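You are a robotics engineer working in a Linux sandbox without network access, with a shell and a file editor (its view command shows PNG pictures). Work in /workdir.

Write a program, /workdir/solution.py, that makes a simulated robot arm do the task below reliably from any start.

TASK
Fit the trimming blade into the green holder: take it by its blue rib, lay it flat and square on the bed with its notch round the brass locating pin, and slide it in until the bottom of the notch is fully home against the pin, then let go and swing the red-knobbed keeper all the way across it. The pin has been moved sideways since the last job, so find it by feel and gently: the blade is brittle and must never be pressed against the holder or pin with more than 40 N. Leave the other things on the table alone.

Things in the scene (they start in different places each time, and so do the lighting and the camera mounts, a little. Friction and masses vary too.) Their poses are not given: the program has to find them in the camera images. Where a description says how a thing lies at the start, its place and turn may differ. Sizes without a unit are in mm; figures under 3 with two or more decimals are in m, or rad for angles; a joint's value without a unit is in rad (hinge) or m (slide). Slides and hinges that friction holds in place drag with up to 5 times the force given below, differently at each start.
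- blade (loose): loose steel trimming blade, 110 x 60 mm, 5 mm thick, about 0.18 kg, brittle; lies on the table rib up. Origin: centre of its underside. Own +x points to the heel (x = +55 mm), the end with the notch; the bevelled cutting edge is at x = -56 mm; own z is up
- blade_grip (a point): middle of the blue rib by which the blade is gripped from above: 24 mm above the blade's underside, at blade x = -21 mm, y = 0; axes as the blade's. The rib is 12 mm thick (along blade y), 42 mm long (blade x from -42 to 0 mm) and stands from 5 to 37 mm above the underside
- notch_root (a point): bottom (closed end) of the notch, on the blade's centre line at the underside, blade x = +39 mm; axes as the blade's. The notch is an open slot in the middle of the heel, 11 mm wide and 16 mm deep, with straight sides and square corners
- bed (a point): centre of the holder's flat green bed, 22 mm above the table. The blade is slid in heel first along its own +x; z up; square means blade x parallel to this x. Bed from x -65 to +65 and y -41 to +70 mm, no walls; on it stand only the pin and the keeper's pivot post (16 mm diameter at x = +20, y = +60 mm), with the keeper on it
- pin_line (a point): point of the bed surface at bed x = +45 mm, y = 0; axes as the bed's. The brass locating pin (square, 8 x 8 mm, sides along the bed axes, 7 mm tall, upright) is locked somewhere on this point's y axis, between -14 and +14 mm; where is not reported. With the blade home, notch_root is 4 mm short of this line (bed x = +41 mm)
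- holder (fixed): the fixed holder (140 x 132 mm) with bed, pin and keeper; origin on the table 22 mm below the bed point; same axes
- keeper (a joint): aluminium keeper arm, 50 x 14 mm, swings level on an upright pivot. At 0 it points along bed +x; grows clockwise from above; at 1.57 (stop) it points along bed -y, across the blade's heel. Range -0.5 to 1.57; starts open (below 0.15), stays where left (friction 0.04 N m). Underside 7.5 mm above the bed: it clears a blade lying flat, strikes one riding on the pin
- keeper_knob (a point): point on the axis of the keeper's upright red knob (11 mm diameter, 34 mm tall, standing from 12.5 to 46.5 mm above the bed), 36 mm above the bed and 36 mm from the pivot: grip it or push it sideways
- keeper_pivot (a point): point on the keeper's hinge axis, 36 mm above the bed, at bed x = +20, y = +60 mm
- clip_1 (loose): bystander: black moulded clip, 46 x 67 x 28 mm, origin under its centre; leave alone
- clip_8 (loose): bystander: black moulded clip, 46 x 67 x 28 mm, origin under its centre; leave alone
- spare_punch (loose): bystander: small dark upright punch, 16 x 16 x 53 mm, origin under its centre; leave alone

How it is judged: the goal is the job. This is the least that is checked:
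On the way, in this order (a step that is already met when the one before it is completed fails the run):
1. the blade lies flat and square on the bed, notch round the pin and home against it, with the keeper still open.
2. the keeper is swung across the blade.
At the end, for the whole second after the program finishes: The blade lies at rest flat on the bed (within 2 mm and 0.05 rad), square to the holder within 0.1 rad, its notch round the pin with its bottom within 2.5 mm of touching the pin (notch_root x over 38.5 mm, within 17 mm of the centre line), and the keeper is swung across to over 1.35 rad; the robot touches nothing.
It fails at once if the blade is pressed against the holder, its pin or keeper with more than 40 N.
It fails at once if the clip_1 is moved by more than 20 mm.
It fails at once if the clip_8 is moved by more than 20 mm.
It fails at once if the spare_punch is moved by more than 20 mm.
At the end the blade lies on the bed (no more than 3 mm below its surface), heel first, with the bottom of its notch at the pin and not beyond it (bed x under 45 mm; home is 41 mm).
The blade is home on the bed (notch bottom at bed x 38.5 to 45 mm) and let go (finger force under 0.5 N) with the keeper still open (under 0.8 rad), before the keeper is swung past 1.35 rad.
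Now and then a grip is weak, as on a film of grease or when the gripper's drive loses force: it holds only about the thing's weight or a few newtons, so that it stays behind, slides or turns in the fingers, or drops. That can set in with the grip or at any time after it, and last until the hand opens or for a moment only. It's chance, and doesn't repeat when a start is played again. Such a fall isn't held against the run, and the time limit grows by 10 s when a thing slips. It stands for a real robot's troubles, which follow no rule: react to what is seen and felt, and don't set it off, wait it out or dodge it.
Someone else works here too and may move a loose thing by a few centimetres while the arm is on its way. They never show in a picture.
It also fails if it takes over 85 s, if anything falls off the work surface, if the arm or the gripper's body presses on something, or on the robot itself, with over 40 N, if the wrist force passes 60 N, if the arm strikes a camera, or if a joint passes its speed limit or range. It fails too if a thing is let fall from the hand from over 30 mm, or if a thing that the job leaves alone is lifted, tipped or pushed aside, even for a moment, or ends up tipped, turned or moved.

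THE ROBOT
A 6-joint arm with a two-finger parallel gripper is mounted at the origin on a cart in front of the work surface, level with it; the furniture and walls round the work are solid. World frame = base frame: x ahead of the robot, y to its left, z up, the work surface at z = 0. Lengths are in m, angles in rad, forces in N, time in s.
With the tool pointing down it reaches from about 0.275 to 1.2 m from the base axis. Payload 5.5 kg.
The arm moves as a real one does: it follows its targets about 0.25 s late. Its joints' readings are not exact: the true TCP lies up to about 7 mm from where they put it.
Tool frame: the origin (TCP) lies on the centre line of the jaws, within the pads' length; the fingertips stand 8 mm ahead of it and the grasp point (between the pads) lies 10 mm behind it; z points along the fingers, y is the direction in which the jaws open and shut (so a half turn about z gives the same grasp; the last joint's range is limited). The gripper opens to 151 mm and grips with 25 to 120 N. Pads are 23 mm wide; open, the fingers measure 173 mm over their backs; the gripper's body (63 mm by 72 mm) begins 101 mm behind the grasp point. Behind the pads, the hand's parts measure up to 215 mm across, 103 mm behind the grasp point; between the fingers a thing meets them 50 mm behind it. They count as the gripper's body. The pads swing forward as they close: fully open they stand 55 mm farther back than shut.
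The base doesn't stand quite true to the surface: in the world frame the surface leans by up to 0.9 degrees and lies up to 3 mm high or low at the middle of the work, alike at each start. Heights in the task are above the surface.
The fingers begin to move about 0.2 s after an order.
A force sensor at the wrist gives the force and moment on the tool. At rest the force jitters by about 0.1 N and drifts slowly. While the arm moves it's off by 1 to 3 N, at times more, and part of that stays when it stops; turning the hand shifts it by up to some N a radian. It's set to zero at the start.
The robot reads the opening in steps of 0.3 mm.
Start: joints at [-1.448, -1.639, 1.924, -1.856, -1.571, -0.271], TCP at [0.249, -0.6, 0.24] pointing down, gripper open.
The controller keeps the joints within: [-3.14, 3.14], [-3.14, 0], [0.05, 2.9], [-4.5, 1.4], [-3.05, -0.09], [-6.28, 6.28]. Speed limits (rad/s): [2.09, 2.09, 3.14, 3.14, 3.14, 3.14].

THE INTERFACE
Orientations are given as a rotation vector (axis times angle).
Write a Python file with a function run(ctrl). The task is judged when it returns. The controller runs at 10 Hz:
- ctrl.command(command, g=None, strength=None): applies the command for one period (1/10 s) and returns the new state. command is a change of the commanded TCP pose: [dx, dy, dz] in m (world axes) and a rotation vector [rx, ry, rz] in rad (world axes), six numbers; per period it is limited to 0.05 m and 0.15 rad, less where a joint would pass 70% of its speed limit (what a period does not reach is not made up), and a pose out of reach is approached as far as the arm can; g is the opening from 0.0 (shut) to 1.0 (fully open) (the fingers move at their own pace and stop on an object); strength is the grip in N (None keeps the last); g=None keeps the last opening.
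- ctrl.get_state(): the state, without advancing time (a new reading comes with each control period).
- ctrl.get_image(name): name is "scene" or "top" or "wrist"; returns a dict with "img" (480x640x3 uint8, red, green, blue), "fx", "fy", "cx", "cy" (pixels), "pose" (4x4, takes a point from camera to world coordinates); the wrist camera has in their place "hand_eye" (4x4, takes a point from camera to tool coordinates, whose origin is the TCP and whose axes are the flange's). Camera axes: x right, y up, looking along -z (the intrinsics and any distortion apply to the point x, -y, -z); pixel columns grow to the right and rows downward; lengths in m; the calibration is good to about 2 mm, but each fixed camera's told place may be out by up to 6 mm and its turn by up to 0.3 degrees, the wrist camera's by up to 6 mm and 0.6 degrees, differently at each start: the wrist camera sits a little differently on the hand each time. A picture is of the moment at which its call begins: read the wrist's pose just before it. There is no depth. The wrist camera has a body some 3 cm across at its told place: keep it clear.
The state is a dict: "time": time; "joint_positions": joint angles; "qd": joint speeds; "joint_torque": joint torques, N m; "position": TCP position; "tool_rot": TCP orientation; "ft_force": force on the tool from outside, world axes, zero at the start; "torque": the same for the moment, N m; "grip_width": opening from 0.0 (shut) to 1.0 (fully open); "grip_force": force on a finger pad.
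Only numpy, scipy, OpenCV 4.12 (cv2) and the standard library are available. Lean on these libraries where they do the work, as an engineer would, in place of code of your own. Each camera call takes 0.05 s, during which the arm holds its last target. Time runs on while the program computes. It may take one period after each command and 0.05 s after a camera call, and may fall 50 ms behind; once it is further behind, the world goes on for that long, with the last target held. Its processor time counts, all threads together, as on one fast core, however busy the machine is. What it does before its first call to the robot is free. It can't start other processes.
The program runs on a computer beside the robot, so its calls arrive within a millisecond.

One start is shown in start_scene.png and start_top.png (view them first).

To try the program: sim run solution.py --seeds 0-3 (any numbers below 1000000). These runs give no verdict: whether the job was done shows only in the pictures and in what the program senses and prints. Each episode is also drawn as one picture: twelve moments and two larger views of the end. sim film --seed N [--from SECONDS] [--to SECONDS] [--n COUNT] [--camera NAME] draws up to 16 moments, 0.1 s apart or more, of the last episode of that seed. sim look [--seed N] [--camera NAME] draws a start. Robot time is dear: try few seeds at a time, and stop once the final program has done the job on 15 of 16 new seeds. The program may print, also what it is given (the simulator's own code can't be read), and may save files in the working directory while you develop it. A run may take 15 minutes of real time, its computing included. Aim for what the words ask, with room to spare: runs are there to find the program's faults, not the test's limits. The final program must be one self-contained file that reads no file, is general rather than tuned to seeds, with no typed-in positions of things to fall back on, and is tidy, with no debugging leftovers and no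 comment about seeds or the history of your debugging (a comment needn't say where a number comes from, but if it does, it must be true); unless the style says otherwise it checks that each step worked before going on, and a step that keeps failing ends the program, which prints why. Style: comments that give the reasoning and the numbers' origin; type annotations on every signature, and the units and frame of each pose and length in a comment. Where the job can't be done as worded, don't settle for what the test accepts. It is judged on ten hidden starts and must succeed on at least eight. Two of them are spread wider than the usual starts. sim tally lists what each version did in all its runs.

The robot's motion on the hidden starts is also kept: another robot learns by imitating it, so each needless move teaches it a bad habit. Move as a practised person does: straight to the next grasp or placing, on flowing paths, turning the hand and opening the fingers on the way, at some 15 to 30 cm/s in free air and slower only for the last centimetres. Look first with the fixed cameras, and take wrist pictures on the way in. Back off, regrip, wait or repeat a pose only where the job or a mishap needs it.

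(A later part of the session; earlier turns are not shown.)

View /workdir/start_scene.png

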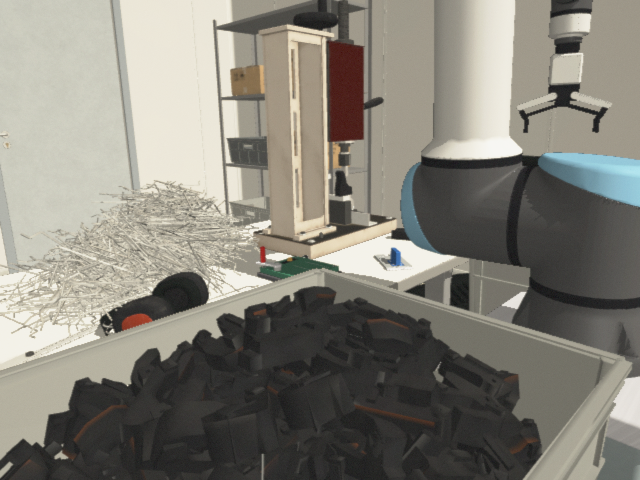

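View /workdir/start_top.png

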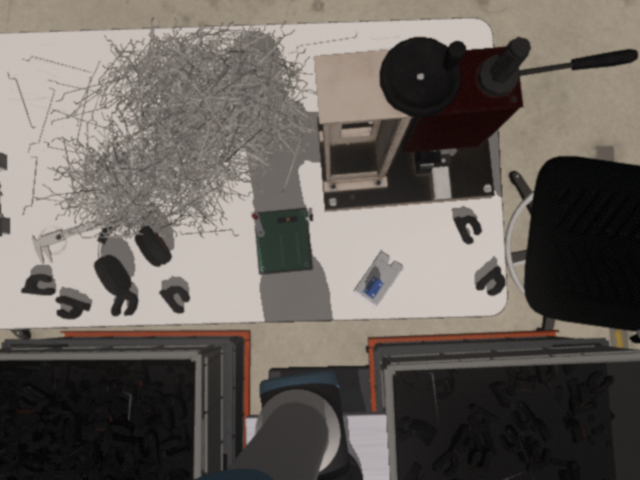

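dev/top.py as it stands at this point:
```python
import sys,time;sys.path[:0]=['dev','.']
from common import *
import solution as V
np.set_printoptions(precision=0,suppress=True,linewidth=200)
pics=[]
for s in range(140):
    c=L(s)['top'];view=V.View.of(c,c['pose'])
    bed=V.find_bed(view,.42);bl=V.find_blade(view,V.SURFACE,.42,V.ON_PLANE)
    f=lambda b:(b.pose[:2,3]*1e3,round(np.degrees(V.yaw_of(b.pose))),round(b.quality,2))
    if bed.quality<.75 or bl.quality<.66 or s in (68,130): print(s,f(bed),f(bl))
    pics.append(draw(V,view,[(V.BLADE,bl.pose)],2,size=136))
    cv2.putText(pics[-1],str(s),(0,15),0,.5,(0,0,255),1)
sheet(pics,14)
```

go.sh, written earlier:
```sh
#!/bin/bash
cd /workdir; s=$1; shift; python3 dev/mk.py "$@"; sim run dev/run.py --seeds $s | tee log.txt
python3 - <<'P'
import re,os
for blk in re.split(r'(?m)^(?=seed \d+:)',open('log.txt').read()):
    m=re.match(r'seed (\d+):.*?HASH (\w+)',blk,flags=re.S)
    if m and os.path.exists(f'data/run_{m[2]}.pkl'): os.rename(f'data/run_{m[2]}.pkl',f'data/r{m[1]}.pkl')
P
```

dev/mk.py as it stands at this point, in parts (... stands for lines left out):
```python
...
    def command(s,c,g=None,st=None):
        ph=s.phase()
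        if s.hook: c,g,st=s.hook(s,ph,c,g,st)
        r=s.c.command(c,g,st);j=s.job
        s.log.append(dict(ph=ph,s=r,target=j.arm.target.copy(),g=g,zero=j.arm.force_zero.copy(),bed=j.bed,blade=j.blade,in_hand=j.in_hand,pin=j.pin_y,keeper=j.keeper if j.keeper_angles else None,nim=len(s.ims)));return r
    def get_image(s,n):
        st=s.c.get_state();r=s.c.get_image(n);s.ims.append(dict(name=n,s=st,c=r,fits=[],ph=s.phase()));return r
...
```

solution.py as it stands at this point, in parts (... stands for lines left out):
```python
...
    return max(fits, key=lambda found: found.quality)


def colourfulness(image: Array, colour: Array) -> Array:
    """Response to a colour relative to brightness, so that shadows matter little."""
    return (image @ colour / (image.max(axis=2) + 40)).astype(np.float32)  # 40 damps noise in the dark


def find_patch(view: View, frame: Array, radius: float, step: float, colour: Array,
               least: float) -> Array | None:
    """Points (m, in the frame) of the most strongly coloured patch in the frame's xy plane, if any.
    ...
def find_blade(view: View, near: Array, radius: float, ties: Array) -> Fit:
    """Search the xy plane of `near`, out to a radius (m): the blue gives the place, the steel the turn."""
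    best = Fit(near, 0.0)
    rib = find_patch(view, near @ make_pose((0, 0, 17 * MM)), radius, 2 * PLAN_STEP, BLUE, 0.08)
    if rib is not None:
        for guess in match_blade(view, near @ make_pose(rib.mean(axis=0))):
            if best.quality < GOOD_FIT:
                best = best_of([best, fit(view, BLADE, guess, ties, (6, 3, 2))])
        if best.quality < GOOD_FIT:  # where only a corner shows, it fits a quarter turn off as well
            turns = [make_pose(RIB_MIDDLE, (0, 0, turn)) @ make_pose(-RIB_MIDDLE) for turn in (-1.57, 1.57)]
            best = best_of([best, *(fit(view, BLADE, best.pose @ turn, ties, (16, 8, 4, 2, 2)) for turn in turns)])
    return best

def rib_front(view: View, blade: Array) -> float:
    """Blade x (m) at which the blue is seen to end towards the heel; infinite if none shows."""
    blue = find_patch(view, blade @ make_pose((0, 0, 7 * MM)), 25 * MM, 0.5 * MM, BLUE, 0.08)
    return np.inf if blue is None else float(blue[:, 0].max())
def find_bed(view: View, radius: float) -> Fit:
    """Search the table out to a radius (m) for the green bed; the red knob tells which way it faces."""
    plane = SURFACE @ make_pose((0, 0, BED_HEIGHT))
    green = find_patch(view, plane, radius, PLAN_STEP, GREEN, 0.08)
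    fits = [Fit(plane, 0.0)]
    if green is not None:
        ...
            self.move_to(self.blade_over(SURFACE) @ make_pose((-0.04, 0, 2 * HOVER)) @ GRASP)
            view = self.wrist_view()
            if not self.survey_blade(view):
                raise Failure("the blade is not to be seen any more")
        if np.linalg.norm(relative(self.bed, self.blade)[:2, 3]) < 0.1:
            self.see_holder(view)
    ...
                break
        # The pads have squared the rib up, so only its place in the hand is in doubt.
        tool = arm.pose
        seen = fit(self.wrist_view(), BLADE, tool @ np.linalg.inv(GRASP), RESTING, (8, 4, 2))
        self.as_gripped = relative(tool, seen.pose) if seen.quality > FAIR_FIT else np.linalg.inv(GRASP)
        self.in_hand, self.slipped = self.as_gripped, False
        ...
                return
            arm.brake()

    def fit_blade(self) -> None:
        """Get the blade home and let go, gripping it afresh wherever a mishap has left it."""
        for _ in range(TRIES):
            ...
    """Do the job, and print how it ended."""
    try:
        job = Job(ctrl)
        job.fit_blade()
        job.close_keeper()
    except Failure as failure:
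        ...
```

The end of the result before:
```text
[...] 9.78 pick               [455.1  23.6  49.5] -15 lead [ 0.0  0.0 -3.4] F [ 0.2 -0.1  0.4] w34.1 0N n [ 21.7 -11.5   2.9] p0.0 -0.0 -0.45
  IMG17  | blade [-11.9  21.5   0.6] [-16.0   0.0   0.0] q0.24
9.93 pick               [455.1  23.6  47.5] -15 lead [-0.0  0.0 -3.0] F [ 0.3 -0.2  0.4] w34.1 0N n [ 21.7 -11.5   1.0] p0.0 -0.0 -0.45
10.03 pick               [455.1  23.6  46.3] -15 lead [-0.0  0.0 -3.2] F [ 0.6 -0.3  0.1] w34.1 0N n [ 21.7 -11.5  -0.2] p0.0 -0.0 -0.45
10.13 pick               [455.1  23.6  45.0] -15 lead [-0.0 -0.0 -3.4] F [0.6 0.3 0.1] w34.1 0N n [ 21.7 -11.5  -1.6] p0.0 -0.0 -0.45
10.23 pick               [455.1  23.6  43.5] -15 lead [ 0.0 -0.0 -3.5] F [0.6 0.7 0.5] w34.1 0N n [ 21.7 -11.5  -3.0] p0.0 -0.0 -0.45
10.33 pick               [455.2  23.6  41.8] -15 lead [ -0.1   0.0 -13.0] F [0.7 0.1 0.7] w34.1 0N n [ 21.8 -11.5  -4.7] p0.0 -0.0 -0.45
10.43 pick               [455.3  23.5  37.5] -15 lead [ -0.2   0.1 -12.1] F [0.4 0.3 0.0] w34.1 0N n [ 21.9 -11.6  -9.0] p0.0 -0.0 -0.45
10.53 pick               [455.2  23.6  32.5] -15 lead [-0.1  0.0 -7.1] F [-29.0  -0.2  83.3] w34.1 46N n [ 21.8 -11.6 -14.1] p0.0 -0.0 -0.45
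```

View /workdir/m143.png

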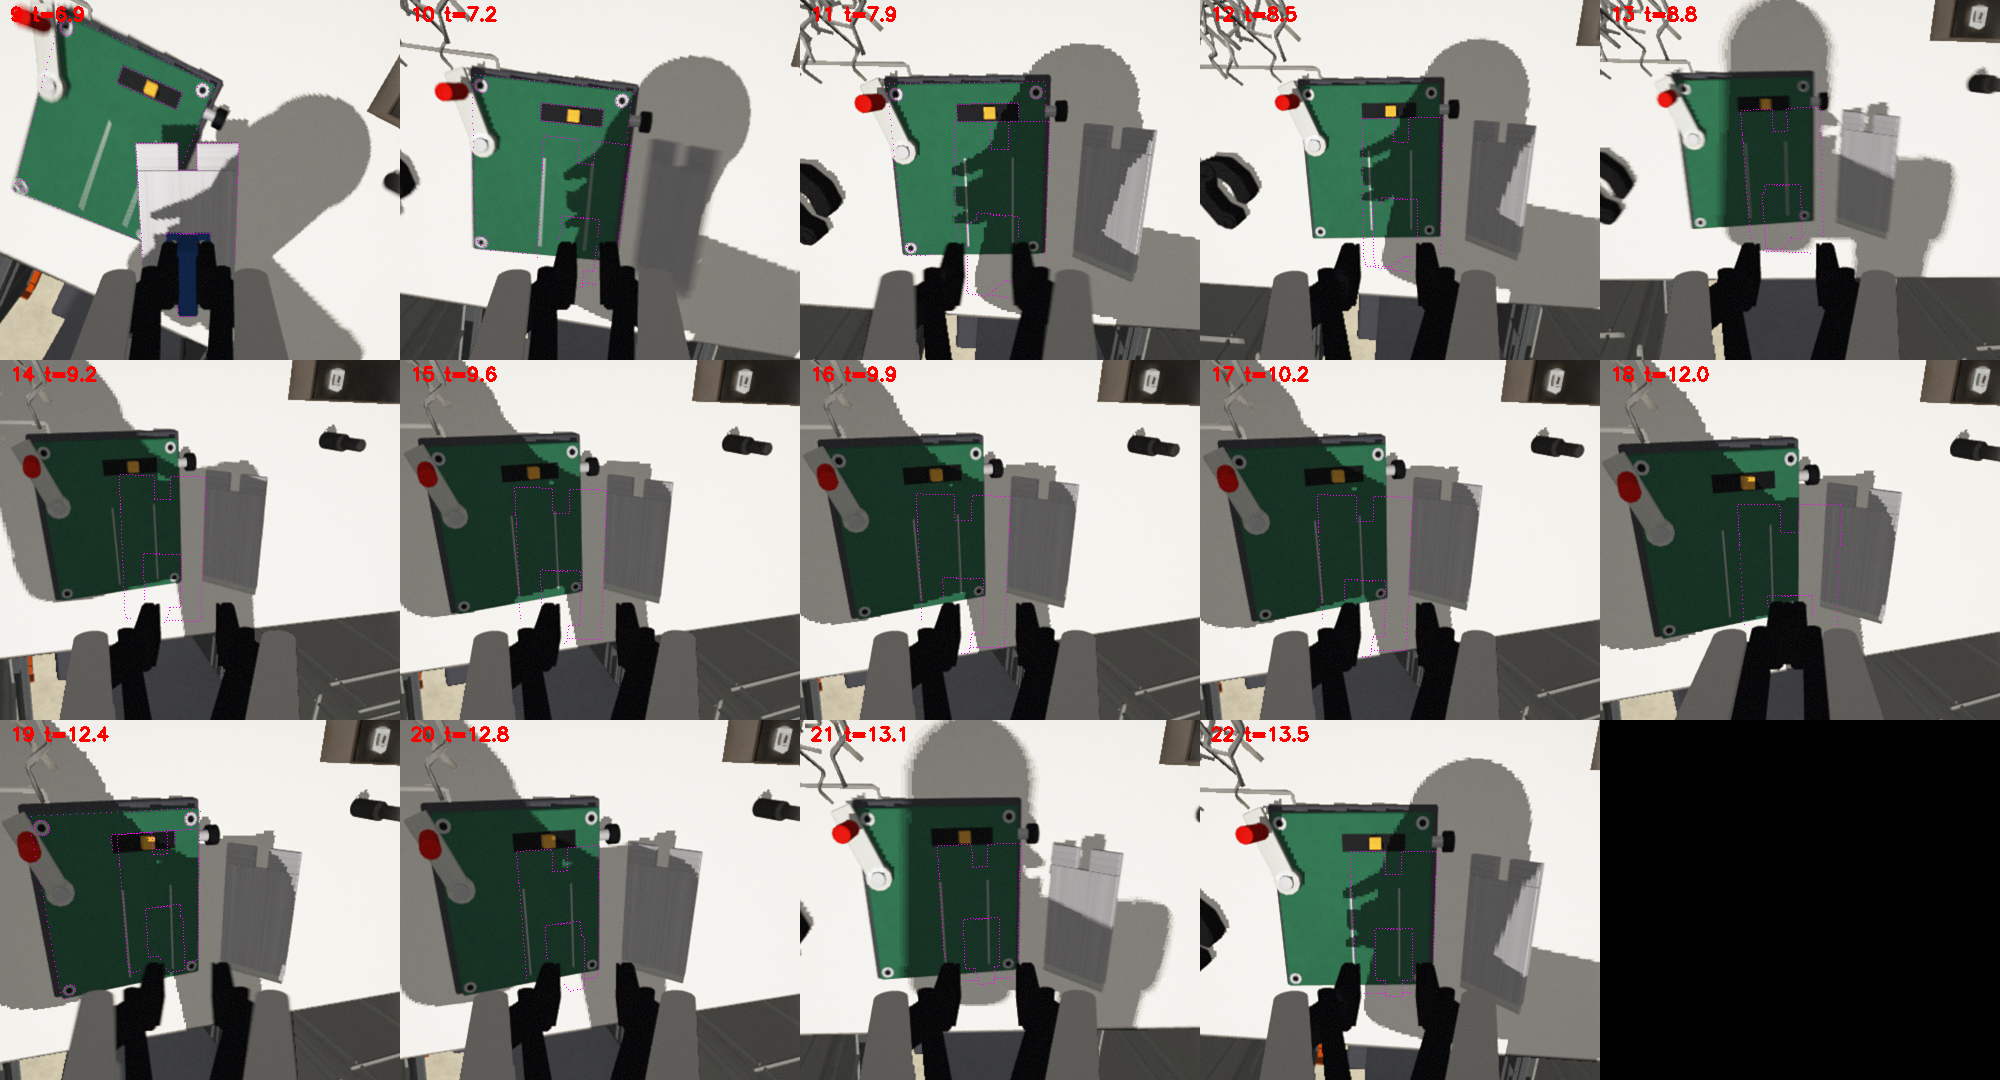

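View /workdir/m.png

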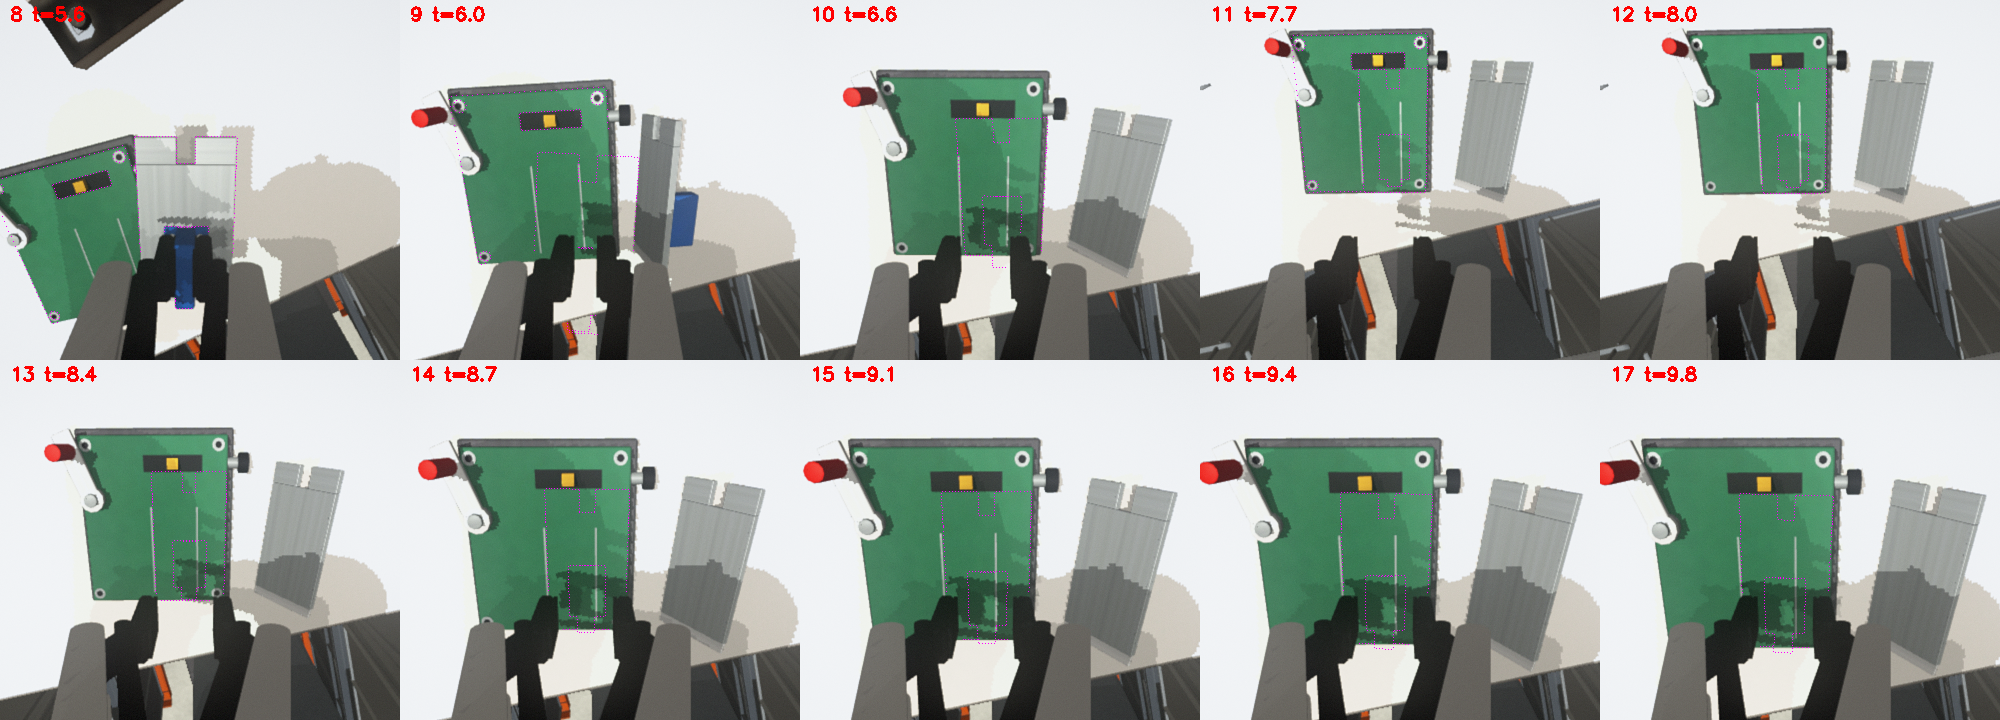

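```bash
cd /workdir && python3 - <<'E'
import re
t=open('solution.py').read()
def rep(a,b):
    global t
    assert t.count(a)==1,a
    t=t.replace(a,b)
t=t.replace("fit(view, BLADE, ","fit_blade(view, ").replace("fit(self.wrist_view(), BLADE, ","fit_blade(self.wrist_view(), ")
rep("    def fit_blade(self)","    def seat_blade(self)");rep("job.fit_blade()","job.seat_blade()")
rep('''def find_patch(''','''def fit_blade(view: View, guess: Array, ties: Array, reaches: Vector) -> Fit:
    """Fit the blade. The bed's markings can pass for its plate, so the rib's top must also show blue."""
    seen = fit(view, BLADE, guess, ties, reaches)
    spots = np.array([(x, y, z) for x in range(-40, 0, 4) for y, z in ((-10, 7), (0, 36), (10, 7))]) * MM
    colours = view.sample(view.project(apply(seen.pose, spots))[None])
    return seen if colourfulness(colours, BLUE).max() > TINGE else Fit(guess, 0.0)


def find_patch(''')
rep("so the rib's top must also show blue","so its rib must also show blue")
t=t.replace("BLUE, 0.08)","BLUE, TINGE)").replace("GREEN, 0.08)","GREEN, TINGE)")
rep('''def colourfulness(''','''TINGE = 0.08  # colourfulness that a coloured thing keeps even in shade, and a grey one never has


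def colourfulness(''')
rep('''"the blade is not to be seen any more"''','''"the blade's rib is not to be seen any more; it may have turned over"''')
open('solution.py','w').write(t)
t=open('dev/mk.py').read()
t=t.replace("r=s.c.command(c,g,st);j=s.job","r=s.c.command(c,g,st);j=s.job\n        if POST: r=POST(r)").replace("HOOK=None","HOOK=POST=None")
open('dev/mk.py','w').write(t)
E
cat > dev/f/slip.py <<'E'

# fault: the grip is weak from some moment until the hand opens
_F={'on':False,'done':False}
def HOOK(spy,ph,c,g,st):
    j=spy.job
    if not _F['done'] and not _F['on'] and WHEN(j,ph):
        _F['on']=True;print('FAULT at',round(j.arm.state['time'],1))
    if _F['on'] and g>0: _F['on']=False;_F['done']=True
    return (c,WIDTH/151,st) if _F['on'] else (c,g,st)
def POST(r):
    if _F['on'] and SPOOF: r=dict(r,grip_force=40.0)
    return r
E
python3 dev/top.py 2>&1 | tail -8
printf '\nWIDTH=11.5;SPOOF=True\nWHEN=lambda j,ph:"lay_down" in ph\n' > dev/f/a.py; dev/go.sh 146 dev/f/slip.py dev/f/a.py; python3 dev/show.py 146 4 16 | cut -c1-400
```

View /workdir/m.png

```text
81 (array([573., -25.]), 4, 0.72) (array([ 408., -260.]), -93, 0.93)
82 (array([521.,  48.]), 16, 0.93) (array([ 515., -105.]), -35, 0.62)
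103 (array([582.,  -9.]), 13, 0.74) (array([ 443., -252.]), 54, 0.74)
106 (array([593., -24.]), -1, 0.7) (array([ 596., -164.]), -97, 0.91)
119 (array([526.,  15.]), -13, 0.94) (array([ 476., -146.]), 108, 0.59)
120 (array([461., -63.]), 5, 0.93) (array([ 510., -229.]), 88, 0.58)
130 (array([557.,  56.]), -3, 0.94) (array([ 417., -104.]), -84, 0.66)
136 (array([470.,  82.]), -4, 0.91) (array([ 560., -182.]), -47, 0.65)
seed 146: ran (18.22 s, 0.12 s of it while the program computed)
  peaks (forces smoothed over 0.04 s; joint_speed as a share of its limit): {'wrist_N': 15.22, 'joint_speed': 0.4}
  printed:
    FAULT at 4.6
    done: notch root at bed x = 42.4 mm, keeper at 1.57 rad
    HASH 5befcf bed [ 42.4 -13.   -0.4] yaw -0.003 pin -0.011950310559006212 off [-2.7  5.6 -0.9] 4
seed 146 drawn, picture: /workdir/pics/film_174_146.png
1 run
4.07 pick               [ 478.4 -142.6   24.1] 168 lead [-0.0 -0.0 -0.3] F [ 0.5 -0.1  0.7] w19.6 0N n [ -28.5 -238.6  -21.7] p-0.0 None -0.42
4.17 pick               [ 478.8 -143.0   24.4] 168 lead [-0.4  0.3 -0.6] F [-1.0  0.4  8.0] w9.8 40N n [ -28.0 -239.0  -21.5] p-0.0 None -0.42
  IMG5  | blade [ -15.7 -139.6    0.2] [167.9   0.1   0.0] q0.90
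4.32 carry              [ 478.7 -142.9   24.6] 168 lead [ 0.1 -0.1  9.7] F [ 0.8 -0.6 -0.4] w9.8 40N n [ -28.0 -238.5  -21.6] p0.0 None -0.42
4.42 carry              [ 478.3 -142.5   27.6] 168 lead [ 0.6 -0.5 26.7] F [ 0.2  0.2 -2.4] w9.8 40N n [ -28.5 -238.2  -18.5] p0.0 None -0.42
4.52 carry              [ 478.5 -142.7   37.0] 168 lead [ 0.4 -0.3 37.3] F [ 0.5  0.5 -1.6] w9.8 40N n [ -28.3 -238.2   -9.1] p0.0 None -0.42
4.62 carry              [ 478.9 -143.0   51.3] 168 lead [-0.1  0.0 38.5] F [ 0.0 -0.6 -1.9] w9.8 40N n [ -27.8 -238.4    5.2] p0.0 None -0.42
  IMG6  | blade [ -15.4 -139.4   26.9] [167.9   0.0   0.0] q0.96
4.77 carry/lay_down     [ 479.4 -143.2   73.2] 168 lead [-1.1  4.1 26.2] F [0.2 0.9 2.6] w9.8 40N n [ -27.2 -238.5   26.8] p0.0 None -0.42
4.87 carry/lay_down     [ 479.1 -141.8   84.4] 169 lead [-2.1 10.5 16.8] F [0.9 0.0 2.1] w9.8 40N n [ -27.7 -238.1   37.9] p0.0 None -0.42
4.97 carry/lay_down     [ 478.4 -138.0   92.2] 172 lead [-2.9 16.4  8.9] F [-0.2  0.3  1.1] w11.5 40N n [ -28.8 -237.1   45.8] p0.0 None -0.42
5.07 carry/lay_down     [ 477.4 -131.6   96.7] 177 lead [-3.3 19.7  4.5] F [-0.7  0.0  1.1] w11.5 40N n [ -30.5 -235.4   50.2] p0.0 None -0.42
5.17 carry/lay_down     [ 476.1 -123.6   99.0] -176 lead [-3.5 21.4  2.2] F [0.1 1.6 1.5] w11.5 40N n [ -32.0 -233.4   52.4] p0.0 None -0.42
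  IMG7  | blade [ -18.5 -123.6   74.9] [-176.7    0.0    0.0] q0.94
5.32 carry/lay_down     [ 474.0 -111.3  100.4] -167 lead [-3.0 18.7  0.4] F [0.8 1.7 2.0] w11.5 40N n [ -33.1 -230.1   54.1] p0.0 None -0.42
5.42 carry/lay_down     [ 472.8 -103.5  100.6] -161 lead [-3.3 20.6  0.1] F [0.7 0.5 1.1] w11.5 40N n [ -33.0 -227.9   54.3] p0.0 None -0.42
5.52 carry/lay_down     [471.5 -95.0 100.7] -154 lead [-3.5 21.8  0.1] F [0.4 1.1 1.6] w11.5 40N n [ -32.1 -225.2   54.3] p0.0 None -0.42
5.62 carry/lay_down     [470.1 -85.9 100.7] -147 lead [-3.6 22.3  0.1] F [-0.2  1.5  1.1] w11.5 40N n [ -30.5 -221.8   54.3] p0.0 None -0.42
5.72 carry/lay_down     [468.6 -76.6 100.7] -139 lead [-3.7 22.6  0.1] F [-0.8  0.8  0.9] w11.5 40N n [ -28.2 -217.8   54.2] p0.0 None -0.42
5.82 carry/lay_down     [467.2 -67.0 100.7] -132 lead [-3.7 22.8  0.1] F [ 1.9 -1.9  1.2] w11.5 40N n [ -25.2 -213.1   54.1] p0.0 None -0.42
  IMG8  | blade [-22.4 -77.1  75.3] [-132.0    0.0    0.0] q0.91
5.97 carry/lay_down     [465.1 -53.7 100.7] -121 lead [-3.1 19.1  0.8] F [0.6 0.1 0.6] w11.5 40N n [ -20.0 -204.9   53.3] p0.0 None -0.42
6.07 carry/lay_down     [463.8 -45.7 100.9] -115 lead [-3.3 20.8  0.6] F [ 1.3 -0.0  1.7] w11.5 40N n [ -16.5 -199.4   53.4] p0.0 None -0.42
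6.17 carry/lay_down     [462.5 -37.1 101.1] -108 lead [-3.5 21.8  0.4] F [ 0.5 -0.3  1.7] w11.5 40N n [ -12.5 -192.8   53.6] p0.0 None -0.42
6.27 carry/lay_down     [461.1 -28.0 101.3] -101 lead [-3.6 22.4  0.3] F [-0.5  0.9 -0.2] w11.5 40N n [  -8.0 -184.9   53.7] p0.0 None -0.42
6.37 carry/lay_down     [459.7 -18.6 101.4] -93 lead [-3.7 22.7  0.2] F [0.8 1.0 2.6] w11.5 40N n [  -3.4 -176.0   53.7] p0.0 None -0.42
6.47 carry/lay_down     [458.2  -9.1 101.4] -86 lead [-3.7 22.8  0.2] F [ 2.1 -0.0 -0.6] w11.5 40N n [   1.3 -166.0   53.6] p0.0 None -0.42
  IMG9  | blade [-20.7 -23.1  76.3] [-86.1  -0.0   0.0] q0.98
6.62 carry/lay_down     [456.1   4.2 101.4] -75 lead [-3.1 19.2 -0.5] F [0.8 0.2 0.8] w11.5 40N n [   7.5 -150.7   54.2] p0.0 None -0.42
6.72 carry/lay_down     [454.8  12.2 101.2] -69 lead [-3.3 20.8 -0.3] F [1.2 1.0 2.3] w11.5 40N n [  11.0 -140.5   53.9] p0.0 None -0.42
6.82 carry/lay_down     [453.5  20.9 101.0] -62 lead [-3.5 21.8 -0.1] F [1.7 0.7 2.0] w11.5 40N n [  14.5 -128.8   53.7] p0.0 None -0.42
6.92 carry/lay_down     [452.1  29.9 100.9] -55 lead [-3.6 22.4  0.0] F [-0.4 -0.2  2.2] w11.5 40N n [  17.7 -115.9   53.5] p0.0 None -0.42
7.02 carry/lay_down     [450.7  39.3 100.8] -47 lead [-3.7 22.7  0.1] F [0.7 0.4 0.7] w11.5 40N n [  20.4 -101.8   53.3] p0.0 None -0.42
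7.12 carry/lay_down     [449.2  48.9 100.8] -40 lead [-3.7 22.8  0.1] F [0.8 0.9 2.3] w11.5 40N n [ 22.5 -86.9  53.2] p0.0 None -0.42
  IMG10  | blade [-19.4  39.8  75.0] [-39.9   0.0  -0.0] q0.94 | bed [ -0.8 100.8  22.4] [-4.2 -0.0  0.0] q0.45 | bed [  0.2 100.4  18.3] [-5.8 -0.0 -0.0] q0.75
7.27 carry/lay_down     [447.1  62.1 100.8] -29 lead [-1.4 17.8  0.3] F [-0.7  2.2  1.0] w11.5 40N n [ 20.3 -62.6  56.6] p0.0 None -0.48
7.37 carry/lay_down     [446.4  69.5 100.8] -23 lead [-0.5 16.2  0.3] F [-0.4 -0.1  1.8] w11.5 40N n [ 20.9 -49.8  56.6] p0.0 None -0.48
7.47 carry/lay_down     [446.1  76.4 100.7] -17 lead [-0.1 12.7 -5.5] F [-0.1  0.2  1.4] w11.5 40N n [ 21.4 -37.8  56.4] p0.0 None -0.48
  IMG11  | blade [-20.1  72.5  73.9] [-17.4   0.0  -0.0] q0.91 | bed [ 0.3 99.4 19.8] [-5.5  0.0 -0.0] q0.80
7.62 carry/lay_down     [446.1  83.9  97.6] -11 lead [  0.7   4.6 -18.8] F [0.2 0.5 1.2] w11.5 40N n [ 20.6 -23.3  50.9] p0.0 None -0.47
7.72 carry/lay_down     [446.6  86.3  90.9] -8 lead [  0.2   2.2 -29.7] F [0.7 1.1 1.7] w11.5 40N n [ 21.0 -18.6  44.2] p0.0 None -0.47
7.82 carry/lay_down     [447.0  87.5  79.6] -7 lead [ -0.1   1.1 -29.0] F [1.3 0.2 1.6] w11.5 40N n [ 21.3 -16.1  32.9] p0.0 None -0.47
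  IMG12  | blade [-18.8  86.0  52.7] [-6.9 -0.0  0.0] q0.97 | bed [ 0.6 98.8 19.7] [-5.8 -0.0 -0.0] q0.91
7.97 carry/lay_down     [446.9  88.2  62.9] -6 lead [  0.4   2.2 -15.1] F [ 0.4  0.4 -0.4] w11.5 40N n [ 20.9 -14.0  16.3] p0.0 -11.7 -0.47
8.07 carry/lay_down     [446.9  89.0  55.8] -6 lead [ 0.4  1.5 -8.0] F [1.3 1.0 0.4] w11.5 40N n [ 20.7 -13.1   9.2] p0.0 -11.7 -0.47
8.17 carry/lay_down     [447.0  89.7  51.7] -6 lead [ 0.3  0.8 -3.9] F [ 1.2  0.6 -0.3] w11.5 40N n [ 20.7 -12.4   5.1] p0.0 -11.7 -0.47
  IMG13  | blade [-18.8  88.1  25.1] [-5.6  0.0  0.0] q0.89 | bed [ 0.9 98.9 20.8] [-6.0 -0.0 -0.0] q0.89
8.32 carry/lay_down     [447.1  90.2  49.0] -6 lead [ 0.4  0.7 -0.5] F [0.6 0.5 1.3] w11.5 40N n [ 20.7 -12.1   1.7] p0.0 -11.6 -0.46
8.42 carry/lay_down     [447.4  90.5  48.7] -6 lead [ 0.1  0.5 -0.5] F [-0.4 -0.4  4.2] w11.5 40N n [ 20.9 -11.9   1.3] p0.0 -11.6 -0.46
8.52 carry/lay_down     [447.7  90.6  48.6] -6 lead [-0.2  0.0 -0.1] F [-1.0 -0.9  6.5] w11.5 40N n [ 21.2 -11.8   1.3] p0.0 -11.6 -0.46
  IMG14  | blade [-18.2  89.1  21.5] [-5.9 -0.0 -0.0] q0.96 | bed [ 0.8 98.9 20.7] [-6.0 -0.0 -0.0] q0.85
8.67 slide_home/slide   [447.7  90.6  48.7] -6 lead [ 0.6 -0.1 -0.1] F [-1.1 -0.4  5.4] w11.5 40N n [ 21.2 -11.7   0.9] p0.0 -11.7 -0.46
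8.77 slide_home/slide   [447.9  90.6  48.6] -6 lead [ 1.3 -0.2 -0.0] F [-1.0 -0.1  4.7] w11.5 40N n [ 21.4 -11.7   0.9] p0.0 -11.7 -0.46
8.87 slide_home/slide   [448.5  90.5  48.7] -6 lead [ 1.6 -0.2 -0.0] F [-0.8  0.1  3.7] w11.5 40N n [ 21.9 -11.8   0.9] p0.0 -11.7 -0.46
8.97 slide_home/slide   [449.1  90.5  48.7] -6 lead [ 1.7 -0.2  0.0] F [-0.8 -0.1  3.1] w11.5 40N n [ 22.6 -11.8   0.9] p0.0 -11.7 -0.46
9.07 slide_home/slide   [449.8  90.4  48.7] -6 lead [ 1.4 -0.1  0.0] F [-0.7  0.1  2.0] w11.5 40N n [ 23.3 -11.8   0.9] p0.0 -11.7 -0.46
9.17 slide_home/slide   [450.4  90.4  48.7] -6 lead [ 1.0 -0.1  0.0] F [-0.6  0.0  2.0] w11.5 40N n [ 23.9 -11.7   0.9] p0.0 -11.7 -0.46
  IMG15  | blade [-15.3  88.9  21.7] [-6.1  0.0 -0.0] q0.98 | bed [ 0.9 98.9 20.8] [-5.9 -0.0 -0.0] q0.83
9.32 slide_home/slide   [451.0  90.3  48.7] -6 lead [ 0.6 -0.1  0.0] F [-0.6  0.2  1.6] w11.5 40N n [ 24.5 -11.8   0.9] p0.0 -11.6 -0.46
9.42 slide_home/slide   [451.3  90.3  48.7] -6 lead [ 0.7 -0.1  0.0] F [-0.4  0.2  1.5] w11.5 40N n [ 24.8 -11.7   0.9] p0.0 -11.6 -0.46
9.52 slide_home/slide   [451.5  90.3  48.7] -6 lead [ 0.8 -0.1  0.0] F [-0.5  0.2  1.5] w11.5 40N n [ 25.1 -11.7   0.9] p0.0 -11.6 -0.46
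9.62 slide_home/slide   [451.9  90.2  48.7] -6 lead [ 0.8 -0.1 -0.0] F [-0.2 -0.1  1.5] w11.5 40N n [ 25.4 -11.7   0.9] p0.0 -11.6 -0.46
9.72 slide_home/slide   [452.2  90.2  48.7] -6 lead [ 0.8 -0.1  0.0] F [-0.2  0.0  1.8] w11.5 40N n [ 25.7 -11.7   0.9] p0.0 -11.6 -0.46
9.82 slide_home/slide   [452.6  90.2  48.7] -6 lead [ 3.6 -0.4 -0.0] F [-0.5  0.1  1.8] w11.5 40N n [ 26.2 -11.7   0.9] p0.0 -11.6 -0.46
  IMG16  | blade [-13.1  88.7  21.7] [-6.1  0.0 -0.0] q0.97 | bed [ 1.0 98.9 21.6] [-5.9 -0.0 -0.0] q0.89
9.97 slide_home/slide   [454.5  90.0  48.7] -6 lead [ 5.0 -0.5 -0.0] F [-0.8 -0.4  2.0] w11.5 40N n [ 27.9 -11.7   0.1] p0.0 -11.6 -0.46
10.07 slide_home/slide   [456.5  89.8  48.8] -6 lead [ 5.8 -0.6 -0.1] F [-1.8 -0.7  5.0] w11.5 40N n [ 29.9 -11.7   0.2] p0.0 -11.6 -0.46
10.17 slide_home/slide   [458.8  89.5  48.7] -6 lead [ 5.8 -0.6  0.0] F [-0.5 -0.4  2.2] w11.5 40N n [ 32.2 -11.7   0.1] p0.0 -11.6 -0.46
10.27 slide_home/slide   [461.2  89.2  48.8] -6 lead [ 4.1 -0.5 -0.0] F [-0.3  0.6  1.9] w11.5 40N n [ 34.6 -11.8   0.2] p0.0 -11.6 -0.46
10.37 slide_home/slide   [463.1  89.0  48.8] -6 lead [ 2.9 -0.3 -0.0] F [-0.6  0.0  2.8] w11.5 40N n [ 36.5 -11.8   0.2] p0.0 -11.6 -0.46
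10.47 slide_home/slide   [464.5  88.9  48.8] -6 lead [ 2.1 -0.2 -0.0] F [-0.5  0.2  2.6] w11.5 40N n [ 37.9 -11.8   0.2] p0.0 -11.6 -0.46
  IMG17  | blade [-1.4 87.4 21.5] [-6.1  0.0 -0.0] q0.98 | bed [ 1.1 99.0 20.6] [-5.9 -0.0 -0.0] q0.72
10.62 slide_home/slide   [465.8  88.8  48.8] -6 lead [ 1.3 -0.1 -0.0] F [-0.6 -0.2  2.2] w11.5 40N n [ 39.0 -11.9   0.9] p0.0 -11.8 -0.46
10.72 slide_home/slide   [466.4  88.7  48.8] -6 lead [ 1.2 -0.2 -0.0] F [-0.4  0.0  2.4] w11.5 40N n [ 39.6 -11.9   0.9] p0.0 -11.8 -0.46
10.82 slide_home/slide   [466.9  88.7  48.8] -6 lead [ 0.8 -0.1 -0.0] F [-0.2  0.2  2.2] w11.5 40N n [ 40.1 -11.9   0.9] p0.0 -11.8 -0.46
10.92 slide_home/slide   [467.3  88.6  48.8] -6 lead [ 0.8 -0.1 -0.0] F [-0.4 -0.1  2.1] w11.5 40N n [ 40.5 -11.9   0.9] p0.0 -11.8 -0.46
11.02 slide_home/slide   [467.6  88.6  48.8] -6 lead [ 0.8 -0.1  0.0] F [-0.4 -0.1  2.1] w11.5 40N n [ 40.8 -11.9   0.9] p0.0 -11.8 -0.46
11.12 slide_home/slide   [467.8  88.6  48.7] -6 lead [ 1.0 -0.1  0.0] F [-6.3 -0.3  8.8] w11.5 40N n [ 41.0 -11.9   0.8] p0.0 -11.8 -0.46
11.22 slide_home         [467.8  88.6  48.7] -6 lead [-0.3  0.0  0.0] F [-10.2  -0.2  13.7] w11.5 40N n [ 41.1 -11.9   0.8] p0.0 -11.8 -0.46
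11.32 release            [467.8  88.6  48.8] -6 lead [-0.3  0.0 -0.0] F [-6.8 -0.3  9.2] w11.5 10N n [ 41.0 -11.9   0.9] p0.0 -11.8 -0.46
11.42 release            [467.7  88.6  48.8] -6 lead [-0.2  0.0 -0.0] F [-3.1 -0.1  5.5] w11.5 9N n [ 41.0 -11.9   0.9] p0.0 -11.8 -0.46
11.52 release            [467.8  88.6  48.8] -6 lead [-0.2  0.0 -0.0] F [-0.0  0.1  1.6] w26.0 0N n [ 41.0 -11.9   0.9] p0.0 -11.8 -0.46
  IMG18  | bed [ 1.3 98.7 21.8] [-5.6 -0.0 -0.0] q0.62 | blade [ 1.9 87.1 21.8] [-6.1  0.0  0.0] q0.00
11.67 swing_keeper       [467.5  88.6  49.0] -6 lead [ 0.0  0.0 10.2] F [-0.0 -0.0 -1.2] w34.1 0N n [ 40.5 -11.9  -0.0] p0.0 -11.8 None
11.77 swing_keeper       [467.4  88.6  52.5] -6 lead [ 0.2 -0.0 25.1] F [ 0.4 -1.0 -2.1] w34.1 0N n [ 40.4 -11.8   3.5] p0.0 -11.8 None
11.87 swing_keeper       [467.7  88.9  61.3] -6 lead [ 4.6  7.0 27.6] F [ 0.1 -1.6 -0.8] w34.1 0N n [ 40.6 -11.4  12.2] p0.0 -11.8 None
11.97 swing_keeper       [469.7  91.4  72.3] -5 lead [12.0 19.1 20.2] F [-1.4 -1.0 -0.3] w34.1 0N n [42.5 -8.0 23.2] p0.0 -11.8 None
12.07 swing_keeper       [474.5  98.2  81.3] -3 lead [19.0 30.3 11.2] F [-0.8 -0.8 -1.8] w34.1 0N n [46.5  1.0 32.2] p0.0 -11.8 None
12.17 swing_keeper       [482.1 109.5  87.0] -0 lead [23.1 37.1  5.4] F [-0.6 -0.2  0.0] w19.6 0N n [52.9 15.8 37.8] p0.0 -11.8 None
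12.27 swing_keeper       [491.6 123.9  90.1] 3 lead [25.3 40.8  2.3] F [ 1.4 -0.5 -1.3] w3.6 0N n [60.6 34.6 40.7] p0.0 -11.8 None
12.37 swing_keeper       [502.2 140.0  91.7] 8 lead [23.4 38.0  0.8] F [ 0.9 -0.6  0.3] w0.0 0N n [68.8 55.4 42.1] p0.0 -11.8 None
12.47 swing_keeper       [512.2 155.6  92.4] 12 lead [18.8 30.8  0.1] F [ 0.2  0.9 -0.4] w-0.0 0N n [76.3 75.5 42.7] p0.0 -11.8 None
12.57 swing_keeper       [520.7 168.7  92.3] 15 lead [ 12.4  20.7 -10.4] F [1.2 1.6 1.5] w-0.0 0N n [82.4 92.3 42.5] p0.0 -11.8 None
12.67 swing_keeper       [526.7 178.2  89.0] 17 lead [  6.4  11.3 -21.2] F [ 1.2  0.5 -0.4] w-0.0 0N n [ 86.7 104.3  39.0] p0.0 -11.8 None
12.77 swing_keeper       [530.1 183.8  81.4] 19 lead [  3.0   5.7 -20.8] F [1.7 0.6 0.7] w-0.0 0N n [ 89.0 111.4  31.4] p0.0 -11.8 None
12.87 swing_keeper       [531.6 186.7  72.8] 19 lead [  1.4   2.8 -12.4] F [ 1.5 -0.3 -0.6] w-0.0 0N n [ 90.0 115.0  22.8] p0.0 -11.8 None
12.97 swing_keeper       [532.3 188.2  66.8] 20 lead [ 0.8  1.3 -6.4] F [ 0.2 -0.1 -1.3] w0.0 0N n [ 90.3 116.7  16.8] p0.0 -11.8 None
13.07 swing_keeper       [532.7 188.7  63.5] 20 lead [ 2.4 -4.8 -3.1] F [ 0.4 -0.1 -0.6] w-0.0 0N n [ 90.6 117.4  13.5] p0.0 -11.8 None
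13.17 swing_keeper       [533.6 187.3  61.9] 20 lead [ 3.6 -6.9 -1.5] F [-0.3  0.3 -0.6] w-0.0 0N n [ 91.7 116.0  11.8] p0.0 -11.8 None
13.27 swing_keeper       [535.0 184.7  61.1] 19 lead [ 4.4 -6.8 -0.7] F [ 0.3  0.3 -1.1] w0.0 0N n [ 93.7 112.6  11.1] p0.0 -11.8 None
13.37 swing_keeper       [536.7 182.2  60.7] 16 lead [ 4.8 -7.7 -0.4] F [-2.9  4.4  3.2] w-0.0 3N n [ 96.8 107.7  10.7] p0.0 -11.8 None
13.47 swing_keeper       [538.8 179.2  60.7] 11 lead [ 4.5 -8.8 -0.4] F [-1.7  5.2  4.6] w-0.0 3N n [100.5 101.0  10.7] p0.0 -11.8 None
13.57 swing_keeper       [540.8 175.8  60.6] 6 lead [ 3.9 -9.8 -0.4] F [-1.4  5.4  5.7] w-0.0 3N n [104.0  92.8  10.7] p0.0 -11.8 None
13.67 swing_keeper       [542.6 172.0  60.6] -1 lead [  2.9 -10.7  -0.4] F [-1.4  6.1  4.8] w-0.0 3N n [106.9  83.4  10.7] p0.0 -11.8 None
13.77 swing_keeper       [544.1 167.8  60.6] -7 lead [  1.7 -11.3  -0.4] F [-0.3  5.4  3.7] w-0.0 3N n [109.0  73.2  10.7] p0.0 -11.8 None
13.87 swing_keeper       [545.1 163.3  60.6] -14 lead [  0.4 -11.7  -0.4] F [1.5 5.9 1.5] w-0.0 3N n [109.8  62.5  10.7] p0.0 -11.8 None
13.97 swing_keeper       [545.6 158.5  60.5] -21 lead [ -1.0 -11.9  -0.4] F [0.7 5.0 0.9] w-0.0 3N n [109.3  51.5  10.7] p0.0 -11.8 None
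14.07 swing_keeper       [545.6 153.7  60.5] -28 lead [ -2.5 -11.8  -0.4] F [2.0 5.9 0.8] w-0.0 3N n [107.5  40.4  10.7] p0.0 -11.8 None
14.17 swing_keeper       [544.9 148.9  60.5] -36 lead [ -3.9 -11.5  -0.5] F [2.5 5.3 0.3] w-0.0 3N n [104.2  29.6  10.7] p0.0 -11.8 None
14.27 swing_keeper       [543.6 144.2  60.4] -43 lead [ -5.4 -11.0  -0.4] F [ 2.8  3.9 -0.2] w-0.0 3N n [99.6 19.2 10.7] p0.0 -11.8 None
14.37 swing_keeper       [541.8 139.6  60.4] -50 lead [ -6.7 -10.3  -0.5] F [ 4.1  3.7 -1.1] w-0.0 3N n [93.7  9.4 10.7] p0.0 -11.8 None
14.47 swing_keeper       [539.3 135.3  60.4] -58 lead [-8.0 -9.4 -0.5] F [ 4.1  3.7 -1.0] w-0.0 3N n [86.5  0.4 10.7] p0.0 -11.8 None
14.57 swing_keeper       [536.4 131.4  60.3] -65 lead [-8.9 -8.2 -0.4] F [ 3.0  2.6 -1.1] w-0.0 3N n [78.3 -7.7 10.7] p0.0 -11.8 None
14.67 swing_keeper       [533.0 127.8  60.3] -72 lead [-8.7 -6.8 -0.4] F [ 4.3  2.1 -2.6] w-0.0 3N n [ 69.3 -14.5  10.7] p0.0 -11.8 None
14.77 swing_keeper       [529.6 124.9  60.2] -79 lead [-7.2 -5.2 -0.4] F [ 4.5  2.2 -1.9] w-0.0 3N n [ 60.4 -19.8  10.7] p0.0 -11.8 None
14.87 swing_keeper       [526.7 122.8  60.1] -84 lead [-4.8 -3.4 -0.3] F [ 4.2  5.5 -1.0] w-0.0 2N n [ 52.8 -23.3  10.6] p0.0 -11.8 None
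14.97 swing_keeper       [524.7 121.4  60.1] -88 lead [-2.8 -2.0 -0.3] F [ 3.7  5.9 -1.2] w-0.0 2N n [ 47.5 -25.4  10.6] p0.0 -11.8 None
15.07 swing_keeper       [523.6 120.5  60.2] -90 lead [-1.7 -1.1 -0.3] F [ 3.7  4.7 -1.4] w-0.0 2N n [ 44.5 -26.6  10.7] p0.0 -11.8 None
15.17 swing_keeper       [523.0 120.1  60.2] -91 lead [-1.8 -0.6 -0.3] F [-0.3 -0.4  0.8] w-0.0 2N n [ 42.9 -27.2  10.7] p0.0 -11.8 None
15.27 swing_keeper       [522.5 119.9  60.2] -92 lead [-2.0 -0.4 -0.4] F [ 0.2 -0.1  0.6] w-0.0 2N n [ 42.0 -27.4  10.7] p0.0 -11.8 None
15.37 swing_keeper       [521.9 119.8  60.2] -92 lead [-1.9 -0.2 -0.3] F [ 0.4 -0.6  0.3] w-0.0 2N n [ 41.2 -27.6  10.7] p0.0 -11.8 None
15.47 swing_keeper       [521.4 119.7  60.2] -92 lead [-1.9 -0.1 -0.3] F [ 0.6 -1.1  0.4] w-0.0 2N n [ 40.5 -27.7  10.7] p0.0 -11.8 None
15.57 swing_keeper       [520.9 119.7  60.2] -92 lead [-1.9 -0.0 -0.4] F [ 0.3 -1.9 -0.2] w-0.0 2N n [ 40.0 -27.8  10.7] p0.0 -11.8 None
15.67 swing_keeper       [520.3 119.7  60.2] -92 lead [-1.9  0.0 -0.4] F [ 0.6 -2.3 -0.1] w-0.0 2N n [ 39.4 -27.9  10.7] p0.0 -11.8 None
15.77 swing_keeper       [519.8 119.7  60.2] -92 lead [-1.9  0.1 -0.4] F [ 0.9 -3.2 -0.1] w-0.0 2N n [ 38.9 -27.9  10.8] p0.0 -11.8 None
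15.87 swing_keeper       [519.3 119.7  60.2] -92 lead [-1.9  0.1 -0.4] F [ 0.7 -3.7 -0.1] w-0.0 2N n [ 38.4 -28.0  10.8] p0.0 -11.8 None
15.97 swing_keeper       [519.0 119.7  60.3] -92 lead [-2.1  0.2 -0.5] F [ 5.0 -3.6 -3.3] w-0.0 4N n [ 38.1 -28.0  10.9] p0.0 -11.8 None
```

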